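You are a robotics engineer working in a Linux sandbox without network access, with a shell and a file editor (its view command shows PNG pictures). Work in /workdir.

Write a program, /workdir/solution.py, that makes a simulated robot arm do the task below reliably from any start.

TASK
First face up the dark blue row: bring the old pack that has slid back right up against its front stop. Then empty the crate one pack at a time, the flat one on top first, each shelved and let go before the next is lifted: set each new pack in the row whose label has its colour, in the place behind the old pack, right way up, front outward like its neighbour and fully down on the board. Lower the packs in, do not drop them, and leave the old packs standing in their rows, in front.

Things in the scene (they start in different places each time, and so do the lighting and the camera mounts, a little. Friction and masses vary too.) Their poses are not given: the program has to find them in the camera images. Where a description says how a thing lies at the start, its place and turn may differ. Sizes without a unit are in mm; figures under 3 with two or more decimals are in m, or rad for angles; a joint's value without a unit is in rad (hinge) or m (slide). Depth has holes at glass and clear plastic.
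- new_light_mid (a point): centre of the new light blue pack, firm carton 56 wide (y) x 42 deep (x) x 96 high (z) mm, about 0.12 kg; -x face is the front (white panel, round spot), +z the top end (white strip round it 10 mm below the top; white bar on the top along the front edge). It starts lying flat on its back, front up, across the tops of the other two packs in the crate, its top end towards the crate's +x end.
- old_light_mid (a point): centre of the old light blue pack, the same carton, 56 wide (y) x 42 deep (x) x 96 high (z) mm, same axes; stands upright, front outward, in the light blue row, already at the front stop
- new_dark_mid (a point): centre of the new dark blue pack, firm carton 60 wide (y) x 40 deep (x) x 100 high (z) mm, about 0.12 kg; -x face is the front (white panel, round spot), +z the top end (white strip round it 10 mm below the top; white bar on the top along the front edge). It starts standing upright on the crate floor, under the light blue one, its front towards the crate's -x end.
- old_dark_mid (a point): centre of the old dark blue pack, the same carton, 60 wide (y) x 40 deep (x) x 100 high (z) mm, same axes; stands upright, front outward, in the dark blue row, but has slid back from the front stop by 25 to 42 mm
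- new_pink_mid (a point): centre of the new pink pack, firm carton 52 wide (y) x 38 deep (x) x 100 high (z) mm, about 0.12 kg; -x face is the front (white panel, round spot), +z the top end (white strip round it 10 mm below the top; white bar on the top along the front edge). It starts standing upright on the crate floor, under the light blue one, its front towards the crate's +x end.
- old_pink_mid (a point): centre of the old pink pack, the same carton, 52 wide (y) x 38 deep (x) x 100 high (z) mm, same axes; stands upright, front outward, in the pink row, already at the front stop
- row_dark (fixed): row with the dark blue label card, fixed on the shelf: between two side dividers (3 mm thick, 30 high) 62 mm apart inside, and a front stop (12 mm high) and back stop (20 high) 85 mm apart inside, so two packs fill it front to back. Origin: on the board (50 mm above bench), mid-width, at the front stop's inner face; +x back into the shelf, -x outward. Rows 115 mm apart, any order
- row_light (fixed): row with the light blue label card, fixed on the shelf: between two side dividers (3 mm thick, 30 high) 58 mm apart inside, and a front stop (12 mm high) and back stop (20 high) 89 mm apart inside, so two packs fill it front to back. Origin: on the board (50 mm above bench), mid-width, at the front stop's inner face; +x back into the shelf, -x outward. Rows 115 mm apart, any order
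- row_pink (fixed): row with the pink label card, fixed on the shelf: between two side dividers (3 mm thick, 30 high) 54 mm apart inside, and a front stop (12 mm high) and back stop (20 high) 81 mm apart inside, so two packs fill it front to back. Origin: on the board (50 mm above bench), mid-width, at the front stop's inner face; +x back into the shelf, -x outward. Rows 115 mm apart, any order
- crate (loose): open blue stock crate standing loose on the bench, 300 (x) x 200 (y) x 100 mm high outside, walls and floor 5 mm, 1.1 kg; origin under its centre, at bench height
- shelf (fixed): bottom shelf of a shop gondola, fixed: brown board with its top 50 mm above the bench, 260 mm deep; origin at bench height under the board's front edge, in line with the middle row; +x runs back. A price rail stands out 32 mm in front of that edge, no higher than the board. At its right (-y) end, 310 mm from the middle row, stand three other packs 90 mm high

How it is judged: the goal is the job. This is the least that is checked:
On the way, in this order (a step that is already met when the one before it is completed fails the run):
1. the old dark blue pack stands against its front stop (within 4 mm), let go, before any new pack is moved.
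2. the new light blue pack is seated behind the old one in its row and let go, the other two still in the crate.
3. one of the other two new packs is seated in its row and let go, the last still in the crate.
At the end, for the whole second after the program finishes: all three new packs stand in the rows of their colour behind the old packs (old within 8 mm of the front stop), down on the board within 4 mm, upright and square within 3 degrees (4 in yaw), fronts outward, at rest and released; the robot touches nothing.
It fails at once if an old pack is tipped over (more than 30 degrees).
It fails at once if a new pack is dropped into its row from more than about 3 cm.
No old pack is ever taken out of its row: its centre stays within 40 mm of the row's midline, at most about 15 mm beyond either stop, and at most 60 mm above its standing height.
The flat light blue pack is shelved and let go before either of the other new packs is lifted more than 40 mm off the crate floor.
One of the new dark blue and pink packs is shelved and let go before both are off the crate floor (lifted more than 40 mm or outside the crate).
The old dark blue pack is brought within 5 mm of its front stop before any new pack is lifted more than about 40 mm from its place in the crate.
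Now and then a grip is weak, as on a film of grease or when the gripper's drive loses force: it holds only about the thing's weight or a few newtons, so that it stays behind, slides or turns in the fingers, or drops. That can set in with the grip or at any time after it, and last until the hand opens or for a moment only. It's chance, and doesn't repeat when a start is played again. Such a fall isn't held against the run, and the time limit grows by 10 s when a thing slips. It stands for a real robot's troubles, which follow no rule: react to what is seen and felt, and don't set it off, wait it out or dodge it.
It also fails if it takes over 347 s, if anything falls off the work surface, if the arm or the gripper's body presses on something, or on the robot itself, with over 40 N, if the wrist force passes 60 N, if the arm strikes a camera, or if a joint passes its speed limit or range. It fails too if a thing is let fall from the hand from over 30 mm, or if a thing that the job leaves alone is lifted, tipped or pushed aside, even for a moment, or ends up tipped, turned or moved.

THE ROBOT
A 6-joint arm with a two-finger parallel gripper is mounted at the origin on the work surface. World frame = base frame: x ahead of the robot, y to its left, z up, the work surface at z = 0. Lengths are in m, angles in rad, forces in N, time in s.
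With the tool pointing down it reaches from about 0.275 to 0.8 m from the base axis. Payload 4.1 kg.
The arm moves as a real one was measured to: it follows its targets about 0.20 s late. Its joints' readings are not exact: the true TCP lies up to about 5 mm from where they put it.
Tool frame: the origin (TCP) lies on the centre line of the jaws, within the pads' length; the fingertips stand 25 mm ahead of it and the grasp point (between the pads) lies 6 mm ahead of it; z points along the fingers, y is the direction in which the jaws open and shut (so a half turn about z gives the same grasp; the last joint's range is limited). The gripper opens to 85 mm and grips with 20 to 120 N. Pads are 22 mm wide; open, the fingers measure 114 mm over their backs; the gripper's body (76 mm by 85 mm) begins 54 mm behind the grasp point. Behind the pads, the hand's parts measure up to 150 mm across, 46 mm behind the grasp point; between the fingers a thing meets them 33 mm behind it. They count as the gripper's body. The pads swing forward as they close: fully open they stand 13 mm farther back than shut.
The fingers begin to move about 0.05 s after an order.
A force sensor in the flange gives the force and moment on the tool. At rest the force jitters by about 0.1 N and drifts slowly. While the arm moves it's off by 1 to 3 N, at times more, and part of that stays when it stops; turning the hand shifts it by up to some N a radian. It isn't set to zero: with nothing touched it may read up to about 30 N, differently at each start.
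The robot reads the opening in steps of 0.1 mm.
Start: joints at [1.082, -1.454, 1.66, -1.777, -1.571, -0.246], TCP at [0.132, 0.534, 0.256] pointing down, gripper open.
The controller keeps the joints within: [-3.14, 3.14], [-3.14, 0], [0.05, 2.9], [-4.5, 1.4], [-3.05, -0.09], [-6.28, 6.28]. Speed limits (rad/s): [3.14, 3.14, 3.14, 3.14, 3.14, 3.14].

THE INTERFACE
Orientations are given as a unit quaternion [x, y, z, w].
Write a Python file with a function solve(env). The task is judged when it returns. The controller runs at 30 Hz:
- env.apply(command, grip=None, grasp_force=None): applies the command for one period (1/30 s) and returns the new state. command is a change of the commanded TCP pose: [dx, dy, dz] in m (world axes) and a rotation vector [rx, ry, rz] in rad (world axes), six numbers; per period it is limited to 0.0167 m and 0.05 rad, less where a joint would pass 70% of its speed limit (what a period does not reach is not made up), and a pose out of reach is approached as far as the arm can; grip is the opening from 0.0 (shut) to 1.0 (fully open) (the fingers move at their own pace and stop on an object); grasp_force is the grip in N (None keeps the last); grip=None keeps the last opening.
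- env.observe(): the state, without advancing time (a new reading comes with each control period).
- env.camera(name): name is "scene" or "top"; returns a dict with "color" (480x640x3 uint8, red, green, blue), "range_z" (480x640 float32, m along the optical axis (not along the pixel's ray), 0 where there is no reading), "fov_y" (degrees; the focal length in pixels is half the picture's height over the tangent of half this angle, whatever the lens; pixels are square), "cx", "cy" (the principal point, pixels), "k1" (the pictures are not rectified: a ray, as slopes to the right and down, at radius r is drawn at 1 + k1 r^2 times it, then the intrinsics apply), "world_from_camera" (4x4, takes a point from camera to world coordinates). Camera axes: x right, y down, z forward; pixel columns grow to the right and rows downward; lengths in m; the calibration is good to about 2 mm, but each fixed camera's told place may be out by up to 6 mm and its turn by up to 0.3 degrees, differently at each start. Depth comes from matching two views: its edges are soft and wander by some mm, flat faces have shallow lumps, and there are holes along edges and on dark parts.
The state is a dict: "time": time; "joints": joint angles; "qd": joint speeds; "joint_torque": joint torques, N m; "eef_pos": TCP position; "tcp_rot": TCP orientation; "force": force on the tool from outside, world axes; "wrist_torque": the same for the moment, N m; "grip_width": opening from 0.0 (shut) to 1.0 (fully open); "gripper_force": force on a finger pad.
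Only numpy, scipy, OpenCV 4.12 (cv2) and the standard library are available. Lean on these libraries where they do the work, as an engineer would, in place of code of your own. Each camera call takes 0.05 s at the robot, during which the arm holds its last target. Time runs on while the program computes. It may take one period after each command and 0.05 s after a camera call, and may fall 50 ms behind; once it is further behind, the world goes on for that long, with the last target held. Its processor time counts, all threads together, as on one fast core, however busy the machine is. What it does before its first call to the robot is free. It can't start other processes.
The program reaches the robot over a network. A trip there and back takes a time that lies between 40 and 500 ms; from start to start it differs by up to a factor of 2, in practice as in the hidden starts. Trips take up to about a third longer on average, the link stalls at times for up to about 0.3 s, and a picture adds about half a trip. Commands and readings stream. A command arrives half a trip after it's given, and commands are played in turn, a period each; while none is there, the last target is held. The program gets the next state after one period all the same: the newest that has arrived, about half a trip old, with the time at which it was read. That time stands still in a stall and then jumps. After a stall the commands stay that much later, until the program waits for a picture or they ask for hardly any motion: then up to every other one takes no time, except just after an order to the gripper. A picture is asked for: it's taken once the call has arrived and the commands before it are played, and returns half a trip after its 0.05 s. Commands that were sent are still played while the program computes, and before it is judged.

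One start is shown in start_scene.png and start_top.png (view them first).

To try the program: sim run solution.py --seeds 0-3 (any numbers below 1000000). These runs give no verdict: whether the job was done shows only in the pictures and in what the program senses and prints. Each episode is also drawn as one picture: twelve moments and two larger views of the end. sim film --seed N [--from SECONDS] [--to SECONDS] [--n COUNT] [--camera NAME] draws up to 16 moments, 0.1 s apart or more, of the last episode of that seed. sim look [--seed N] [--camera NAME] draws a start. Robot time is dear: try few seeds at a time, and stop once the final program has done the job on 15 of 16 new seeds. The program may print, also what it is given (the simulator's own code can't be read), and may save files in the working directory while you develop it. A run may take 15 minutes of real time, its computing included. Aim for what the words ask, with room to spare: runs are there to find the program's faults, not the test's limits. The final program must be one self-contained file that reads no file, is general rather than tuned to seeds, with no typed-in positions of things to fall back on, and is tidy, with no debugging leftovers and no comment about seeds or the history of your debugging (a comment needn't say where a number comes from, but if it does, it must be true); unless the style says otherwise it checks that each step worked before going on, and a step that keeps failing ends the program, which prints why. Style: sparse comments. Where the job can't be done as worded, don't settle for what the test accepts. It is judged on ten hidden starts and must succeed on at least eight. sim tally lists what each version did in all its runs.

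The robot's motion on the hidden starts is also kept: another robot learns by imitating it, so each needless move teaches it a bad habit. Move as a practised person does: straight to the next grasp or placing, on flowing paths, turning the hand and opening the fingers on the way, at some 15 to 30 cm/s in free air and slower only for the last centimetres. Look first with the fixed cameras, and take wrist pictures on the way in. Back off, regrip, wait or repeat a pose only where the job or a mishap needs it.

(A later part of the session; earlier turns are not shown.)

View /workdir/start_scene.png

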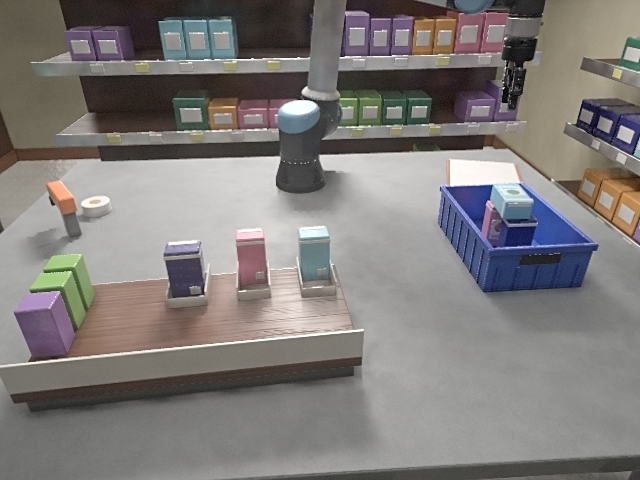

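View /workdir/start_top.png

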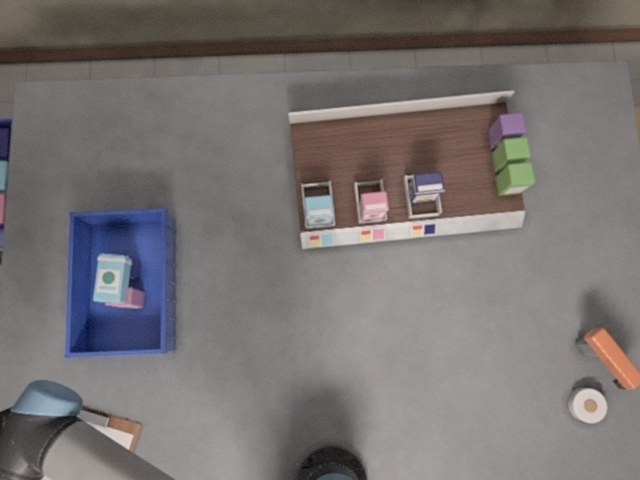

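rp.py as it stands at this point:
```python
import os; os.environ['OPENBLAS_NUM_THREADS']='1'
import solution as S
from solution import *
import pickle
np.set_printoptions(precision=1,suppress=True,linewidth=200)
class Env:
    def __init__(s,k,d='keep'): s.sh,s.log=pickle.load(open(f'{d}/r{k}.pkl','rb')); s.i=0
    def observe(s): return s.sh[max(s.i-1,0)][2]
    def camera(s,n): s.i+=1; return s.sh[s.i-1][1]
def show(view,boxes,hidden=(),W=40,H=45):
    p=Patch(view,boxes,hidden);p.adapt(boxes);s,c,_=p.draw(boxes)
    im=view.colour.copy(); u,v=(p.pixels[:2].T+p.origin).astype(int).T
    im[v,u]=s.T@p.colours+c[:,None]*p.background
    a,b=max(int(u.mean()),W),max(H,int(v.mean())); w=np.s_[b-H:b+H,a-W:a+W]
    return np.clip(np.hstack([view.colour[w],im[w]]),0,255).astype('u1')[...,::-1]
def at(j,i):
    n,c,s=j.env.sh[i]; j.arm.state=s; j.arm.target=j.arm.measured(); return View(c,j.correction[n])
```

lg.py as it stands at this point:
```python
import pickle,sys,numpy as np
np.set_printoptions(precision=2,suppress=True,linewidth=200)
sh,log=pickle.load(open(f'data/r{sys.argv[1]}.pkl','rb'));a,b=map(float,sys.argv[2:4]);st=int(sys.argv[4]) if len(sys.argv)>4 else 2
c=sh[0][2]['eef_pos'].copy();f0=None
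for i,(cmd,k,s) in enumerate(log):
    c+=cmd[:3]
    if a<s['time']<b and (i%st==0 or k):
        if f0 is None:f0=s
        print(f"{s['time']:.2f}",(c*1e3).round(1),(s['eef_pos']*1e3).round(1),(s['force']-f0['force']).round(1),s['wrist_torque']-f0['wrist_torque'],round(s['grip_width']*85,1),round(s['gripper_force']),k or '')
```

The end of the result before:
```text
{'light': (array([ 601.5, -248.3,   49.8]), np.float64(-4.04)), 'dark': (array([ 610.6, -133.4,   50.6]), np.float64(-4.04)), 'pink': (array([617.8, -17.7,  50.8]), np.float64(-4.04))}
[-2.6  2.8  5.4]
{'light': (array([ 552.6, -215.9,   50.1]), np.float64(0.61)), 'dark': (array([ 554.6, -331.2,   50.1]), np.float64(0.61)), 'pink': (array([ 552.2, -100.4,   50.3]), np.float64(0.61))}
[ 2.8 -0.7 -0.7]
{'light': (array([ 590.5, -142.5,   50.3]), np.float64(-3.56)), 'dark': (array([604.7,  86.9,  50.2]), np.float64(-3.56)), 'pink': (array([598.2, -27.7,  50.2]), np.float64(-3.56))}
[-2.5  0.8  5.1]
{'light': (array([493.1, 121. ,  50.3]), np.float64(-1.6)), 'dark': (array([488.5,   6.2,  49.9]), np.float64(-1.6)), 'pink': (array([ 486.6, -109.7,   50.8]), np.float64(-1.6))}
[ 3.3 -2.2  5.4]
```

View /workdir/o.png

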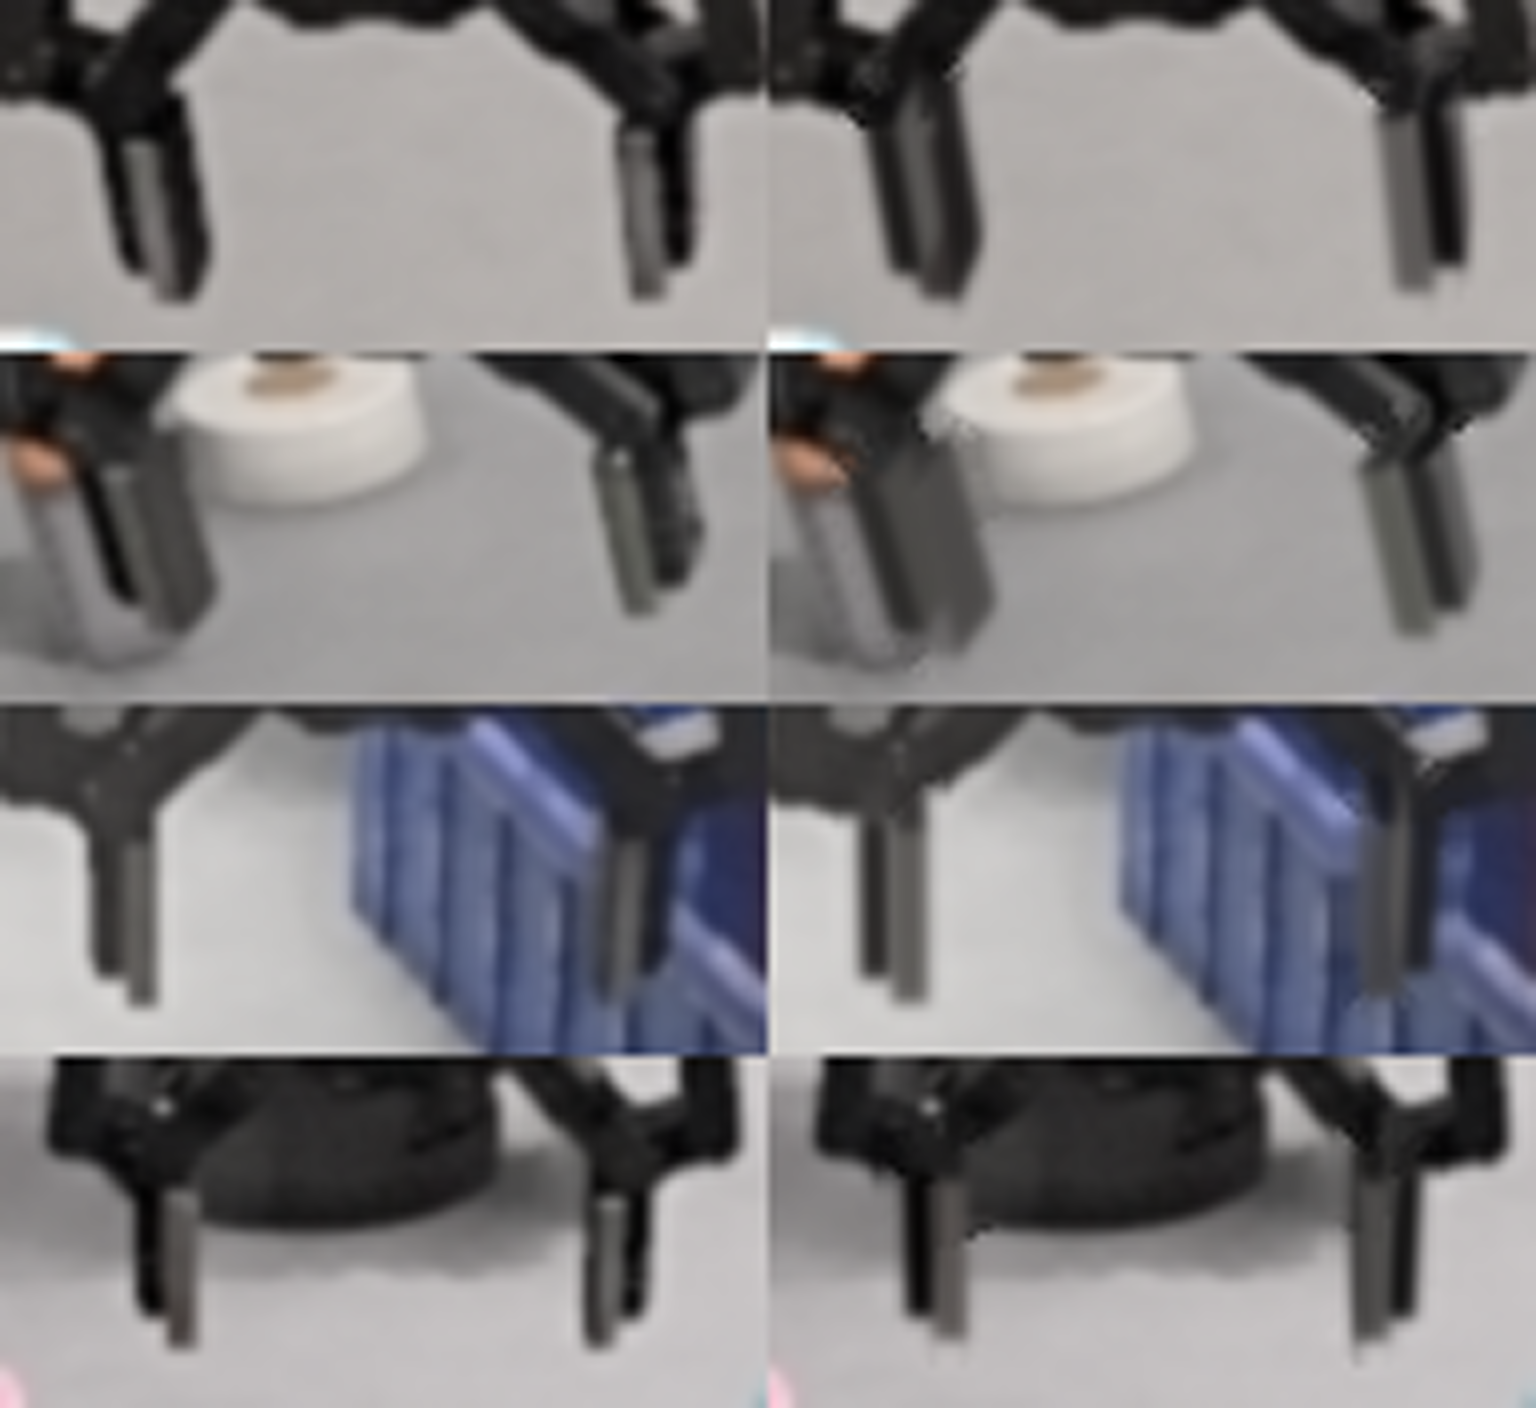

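```bash
cd /workdir; cat > t5.py <<'E'
from rp import *
ims=[]
for k in (293395,306425,291919):
    j=Job(Env(k));j.survey();n='dark';v=j.first_view
    a=show(v,row_scene(n,j.rows[n],[j.old[n]],v.eye))
    v=at(j,7);tool=pose(Z*.035,X*np.pi);T=j.see_held(v,n,tool)
    T6=fit_pack([v],n,T,np.eye(3),j.fingers_in_front(v))
    print(j.arm.opening(),local(T,T6[:3,3])*1e3,np.degrees(rotvec(inv(T)@T6)))
    r,g=fit_rows(at(j,3),j.rows,{n:0 for n in SIZE},True);print({n:local(j.rows[n],r[n][:3,3])*1e3 for n in r})
    ims.append(np.hstack([a,show(v,[pack_box(n,T)],j.fingers_in_front(v))]))
cv2.imwrite('o.png',cv2.resize(np.vstack(ims),None,fx=6,fy=6,interpolation=cv2.INTER_CUBIC))
E
python3 t5.py;python3 lg.py 306425 53.4 62 6
```

View /workdir/o.png

```text
0.05928899297423888 [-0.  0. -0.] [-1.   0.   0.9]
{'light': array([ 0.1, -0.2, -0.1]), 'dark': array([-0.5, -0. , -0.1]), 'pink': array([-0.4, -0.1, -0.4])}
0.06030421545667448 [ 0.1 -0.1  0.1] [-0.5  0.3  4. ]
{'light': array([1. , 0.1, 0.4]), 'dark': array([-0.4, -0.2, -0.1]), 'pink': array([-0. ,  0.1,  0.4])}
0.05979660421545668 [-0.   0.7 -0.1] [ 0.8 -0.  -3.7]
{'light': array([-0.5, -0.4, -0.8]), 'dark': array([ 0.7, -0.4,  0.3]), 'pink': array([1. , 0.2, 0.5])}
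53.45 [ 614.4 -331.5  156.2] [ 614.4 -331.5  159.8] [0. 0. 0.] [0. 0. 0.] 60.3 42 
53.66 [ 614.4 -330.7  161.2] [ 614.9 -331.7  158.4] [-2.5  3.2 17.9] [ 0.42  0.73 -0.04] 60.3 43 
53.88 [ 614.4 -330.2  161.2] [ 615.  -331.8  158.3] [-2.9  3.3 19.9] [ 0.46  0.83 -0.04] 60.3 44 
54.02 [ 614.4 -330.2  161.2] [ 615.  -331.8  158.3] [-3.   3.3 19.6] [ 0.45  0.84 -0.04] 60.3 44 
54.23 [ 614.4 -330.2  160.7] [ 614.4 -330.9  159.5] [-0.4 -0.2 -0.1] [-0.02  0.01 -0.  ] 60.3 43 
54.47 [ 614.4 -330.2  157.1] [ 614.4 -330.3  160.8] [-0.3  0.2  0.3] [-0.02 -0.    0.  ] 60.3 43 
54.65 [ 614.4 -330.2  156.2] [ 614.4 -330.2  161. ] [-0.   0.   0.2] [-0.02 -0.02 -0.01] 60.3 43 
54.87 [ 614.4 -330.2  156.2] [ 614.4 -330.2  160.3] [-0.4 -0.1  0.2] [-0.01 -0.01 -0.  ] 60.3 43 
55.07 [ 614.5 -330.2  159.4] [ 614.7 -330.2  158.5] [-2.   3.2 13.5] [ 0.64  0.59 -0.05] 60.3 43 
55.26 [ 614.4 -331.1  161.2] [ 614.9 -330.3  158.3] [-2.8  4.5 18.9] [ 0.8   0.91 -0.08] 60.3 43 
55.44 [ 614.4 -331.1  161.2] [ 615.  -330.3  158.2] [-3.3  4.8 20.1] [ 0.86  1.   -0.08] 60.3 43 
55.65 [ 614.4 -331.1  161.1] [ 614.4 -330.4  159.2] [-0.4  0.3 -0.3] [ 0.01  0.02 -0.  ] 60.3 43 
55.80 [ 614.4 -331.1  158.3] [ 614.4 -330.9  160.5] [-0.2 -0.1  0. ] [-0.01  0.01 -0.  ] 60.3 43 
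56.08 [ 614.4 -331.1  156.2] [ 614.4 -331.   161. ] [-0.4  0.4 -0.2] [-0.01 -0.    0.01] 60.3 43 
56.24 [ 614.4 -331.1  156.2] [ 614.4 -331.   160.7] [-0.   0.2  0.2] [-0.01 -0.02  0.  ] 60.3 43 
56.45 [ 614.5 -331.1  158.7] [ 614.6 -331.1  158.6] [-1.2  2.3 10.3] [ 0.31  0.4  -0.03] 60.3 43 
56.67 [ 614.4 -329.8  161.2] [ 614.9 -331.4  158.3] [-2.3  3.5 18.9] [ 0.47  0.8  -0.05] 60.3 44 
56.85 [ 614.4 -329.8  161.2] [ 615.  -331.4  158.3] [-2.7  3.7 20.3] [ 0.55  0.89 -0.06] 60.3 44 
57.01 [ 614.4 -329.8  161.2] [ 614.6 -331.1  158.9] [-0.  -0.4  1.7] [-0.16  0.03  0.01] 60.3 43 
57.27 [ 614.4 -329.8  159. ] [ 614.4 -329.9  160.7] [ 0.   0.3 -0.1] [-0.02 -0.01  0.01] 60.3 43 
57.46 [ 614.4 -329.8  156.2] [ 614.4 -329.8  160.9] [ 0.1  0.1 -0.1] [-0.03 -0.    0.  ] 60.3 43 
57.66 [ 614.4 -329.8  156.2] [ 614.4 -329.7  160.9] [ 0.1  0.1 -0.2] [-0.01 -0.01 -0.  ] 60.3 43 
57.81 [ 614.4 -329.8  156.2] [ 614.4 -329.8  159.9] [ 0.2 -0.   0.2] [-0.02 -0.02 -0.  ] 60.3 43 
58.07 [ 614.5 -329.5  160.4] [ 614.8 -329.9  158.3] [-2.1  3.7 16.7] [ 0.67  0.73 -0.07] 60.3 43 
58.23 [ 614.4 -328.9  161.2] [ 614.9 -329.9  158.2] [-2.7  4.6 18.9] [ 0.83  0.9  -0.09] 60.3 43 
58.48 [ 614.4 -328.9  161.2] [ 614.8 -329.9  158.4] [-2.1  2.5 11. ] [ 0.35  0.71 -0.06] 60.3 43 
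58.64 [ 614.4 -328.9  161.2] [ 614.5 -329.7  159. ] [-0.4 -0.1 -0.2] [-0.02  0.01 -0.  ] 60.3 43 
58.84 [ 614.4 -328.9  159.7] [ 614.4 -329.   160.6] [-0.5  0.5 -0.4] [-0.01  0.01 -0.  ] 60.3 43 
59.07 [ 614.4 -328.9  156.4] [ 614.4 -328.9  161. ] [-0.3  0.4 -0.3] [-0.02 -0.01  0.  ] 60.3 43 
59.27 [ 614.4 -328.9  156.2] [ 614.4 -328.9  160.9] [-0.3  0.6 -0.4] [-0.   -0.01 -0.01] 60.3 43 
59.40 [ 614.4 -328.9  156.2] [ 614.4 -328.9  160.1] [-0.4  0.1 -0.1] [-0.01 -0.   -0.  ] 60.3 43 
59.65 [ 614.4 -328.9  156.2] [ 614.7 -329.   157.9] [-1.   2.4 11.6] [ 0.38  0.48 -0.05] 60.3 43 
59.87 [ 614.4 -327.6  161.2] [ 614.4 -328.7  156.2] [-0.5  1.9  2.2] [ 0.54  0.04 -0.14] 60.3 42 
60.03 [ 614.4 -327.6  161.2] [ 614.5 -328.7  156.2] [-0.2  2.2  2. ] [ 0.53  0.03 -0.13] 60.3 42 
60.23 [ 614.4 -327.6  160.7] [ 614.4 -328.6  156.9] [-0.4  1.  -2. ] [ 0.25  0.02 -0.1 ] 60.3 43 
60.45 [ 614.4 -327.6  157.1] [ 614.4 -327.9  160.4] [-0.5  0.1 -0. ] [-0.01  0.01 -0.  ] 60.3 43 
60.65 [ 614.4 -327.6  156.2] [ 614.3 -327.6  160.9] [-0.1 -0.3 -0.3] [-0.02  0.01 -0.01] 60.3 43 
60.87 [ 614.4 -327.6  156.2] [ 614.4 -327.6  160.5] [-0.3 -0.  -0.1] [-0.   -0.01  0.  ] 60.3 43 
61.07 [ 614.4 -327.6  156.2] [ 614.6 -327.7  158.6] [-2.4  1.4 12.4] [0.73 0.57 0.08] 60.3 45 
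61.27 [ 614.4 -328.5  161.2] [ 614.8 -327.8  158.1] [-4.1  2.3 18.6] [1.22 0.95 0.13] 60.3 45 
61.35 [ 614.4 -328.5  161.2] [ 614.8 -327.8  158.1] [-4.2  2.2 18.9] [1.25 0.98 0.14] 60.3 45 
61.61 [ 614.4 -328.5  161.2] [ 614.7 -327.7  158.4] [-1.1  0.5  7.3] [0.36 0.27 0.03] 60.3 44
```

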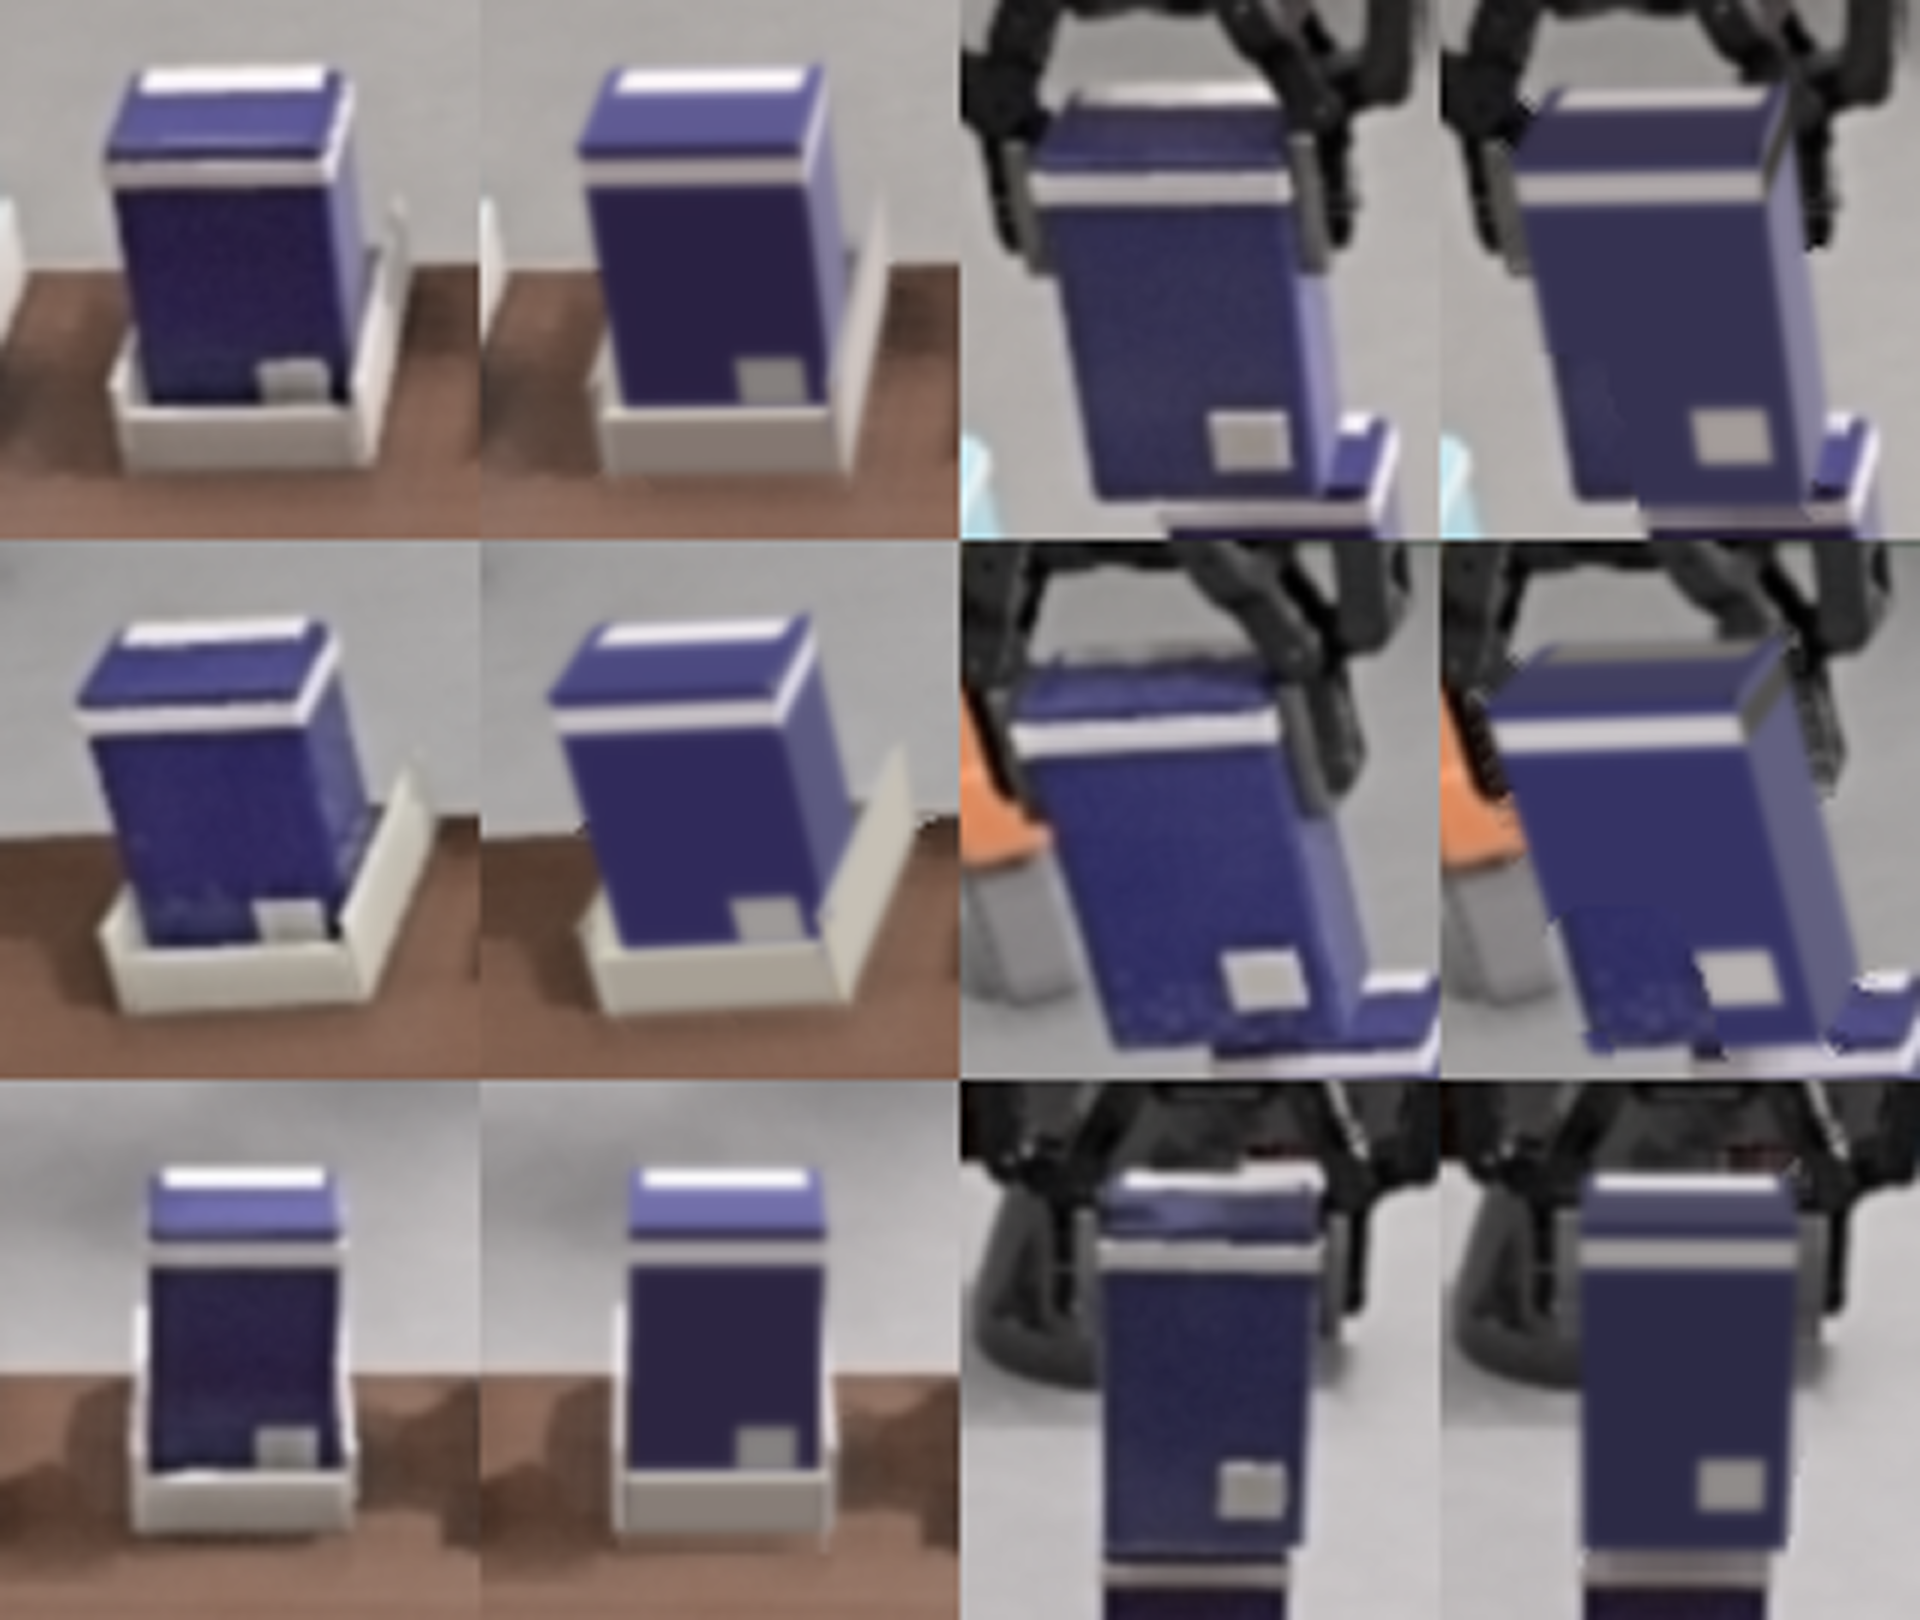

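```bash
cd /workdir; cat > t6.py <<'E'
from rp import *
ims=[]
R={293395:([-2.6,2.8,5.4],[.4,1.75,.1]),306425:([2.8,-.7,4.8],[.25,2.]),283022:([-2.5,.8,5.1],[.2,.25,.75]),291919:([3.3,-2.2,5.4],[.4,-1.45,.8])}
items=[]
for k,(off,res) in R.items():
    j=Job(Env(k));j.survey();j.arm.offset=np.array(off)/1e3;j.old['dark']=j.rows['dark']@in_row('dark',0)
    tools=[j.plan('light').tool,pose(Z*.035,X*np.pi),pose(Z*.035,X*np.pi)]
    for n,i,r,tool in zip(SIZE,(4,7,9),res,tools):
        v=at(j,i)
        if (j.arm.target@inv(tool))[0,0]<.9: tool=tool@pose(rotvec=Z*np.pi)
        T=j.see_held(v,n,tool);T6=fit_pack([v],n,T,np.eye(3),j.fingers_in_front(v))
        d=local(T,world(T6,-Z*.05))*1e3
        print(k,n,round((j.arm.opening()-SIZE[n][1])*1e3,1),d,np.degrees(rotvec(inv(T)@T6)),'err',round(d[1]+r,2))
        items.append([v,n,T6,j.fingers_in_front(v)])
    V=[at(j,5),at(j,4)];del j.new['light'];row=[]
    for n in('dark','pink'):
        j.find(n,V); row+=[show(v,[pack_box(n,j.new[n])],W=28,H=34) for v in V]
    ims.append(np.hstack(row))
cv2.imwrite('o.png',cv2.resize(np.vstack(ims),None,fx=4.3,fy=4.3,interpolation=cv2.INTER_CUBIC))
ob=S.pack_box
for name in SIZE:
    b=ob(name,np.eye(4)); K=np.array(b.marks[-1][2:]).ravel()
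    def cost(K):
        c=0
        for v,n,T,h in items:
            if n==name:
                B=[Box(T,b.size,b.marks[:-1]+[(0,1,K[:2],K[2:])])];p=Patch(v,B,h);p.adapt(B);c-=np.log(p.weight).sum()
        return c
    r=optimize.minimize(lambda x:cost(K+x/1e3),np.zeros(4),method='Powell',options=dict(xtol=.05,maxiter=3),bounds=[(-3,3)]*4);print(name,K*1e3,K*1e3+r.x)
E
python3 t6.py
```

View /workdir/o.png

```text
293395 light -0.9 [ -0.1  -2.2 -49.9] [-2.7  0.1 -0.3] err -1.77
293395 dark -0.7 [ -0.   -0.8 -50. ] [-0.7  0.   0.8] err 1.0
293395 pink -0.6 [ -0.   -0.2 -49.9] [-0.8  0.  -2.5] err -0.08
306425 light -0.8 [  0.   -0.4 -50. ] [-0.8 -0.  -1.4] err -0.14
306425 dark 0.3 [ -0.1  -0.4 -50. ] [-0.7  0.2  3.9] err 1.61
283022 light -0.9 [  0.1   0.5 -50.1] [ 0.  -0.1 -2. ] err 0.65
283022 dark -0.7 [  0.   -0.4 -50. ] [-0.9 -0.  -0. ] err -0.17
283022 pink -0.6 [  0.   -0.1 -50. ] [-0.3 -0.  -0.3] err 0.68
291919 light -0.8 [  0.3   0.7 -49.9] [ 1.5 -0.2 -1.1] err 1.12
291919 dark -0.2 [  0.1   1.8 -50.3] [ 1.1 -0.  -4. ] err 0.39
291919 pink -0.6 [ -0.1   0.3 -49.7] [ 0.4  0.  -1.9] err 1.07
light [  3.5  20.7 -35.  -19.8] [  4.4  22.9 -36.  -19.7]
dark [  3.8  22.2 -36.4 -20.7] [  3.8  22.5 -38.1 -20.9]
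pink [  3.3  19.2 -36.4 -20.7] [  4.1  20.4 -38.  -21. ]
```

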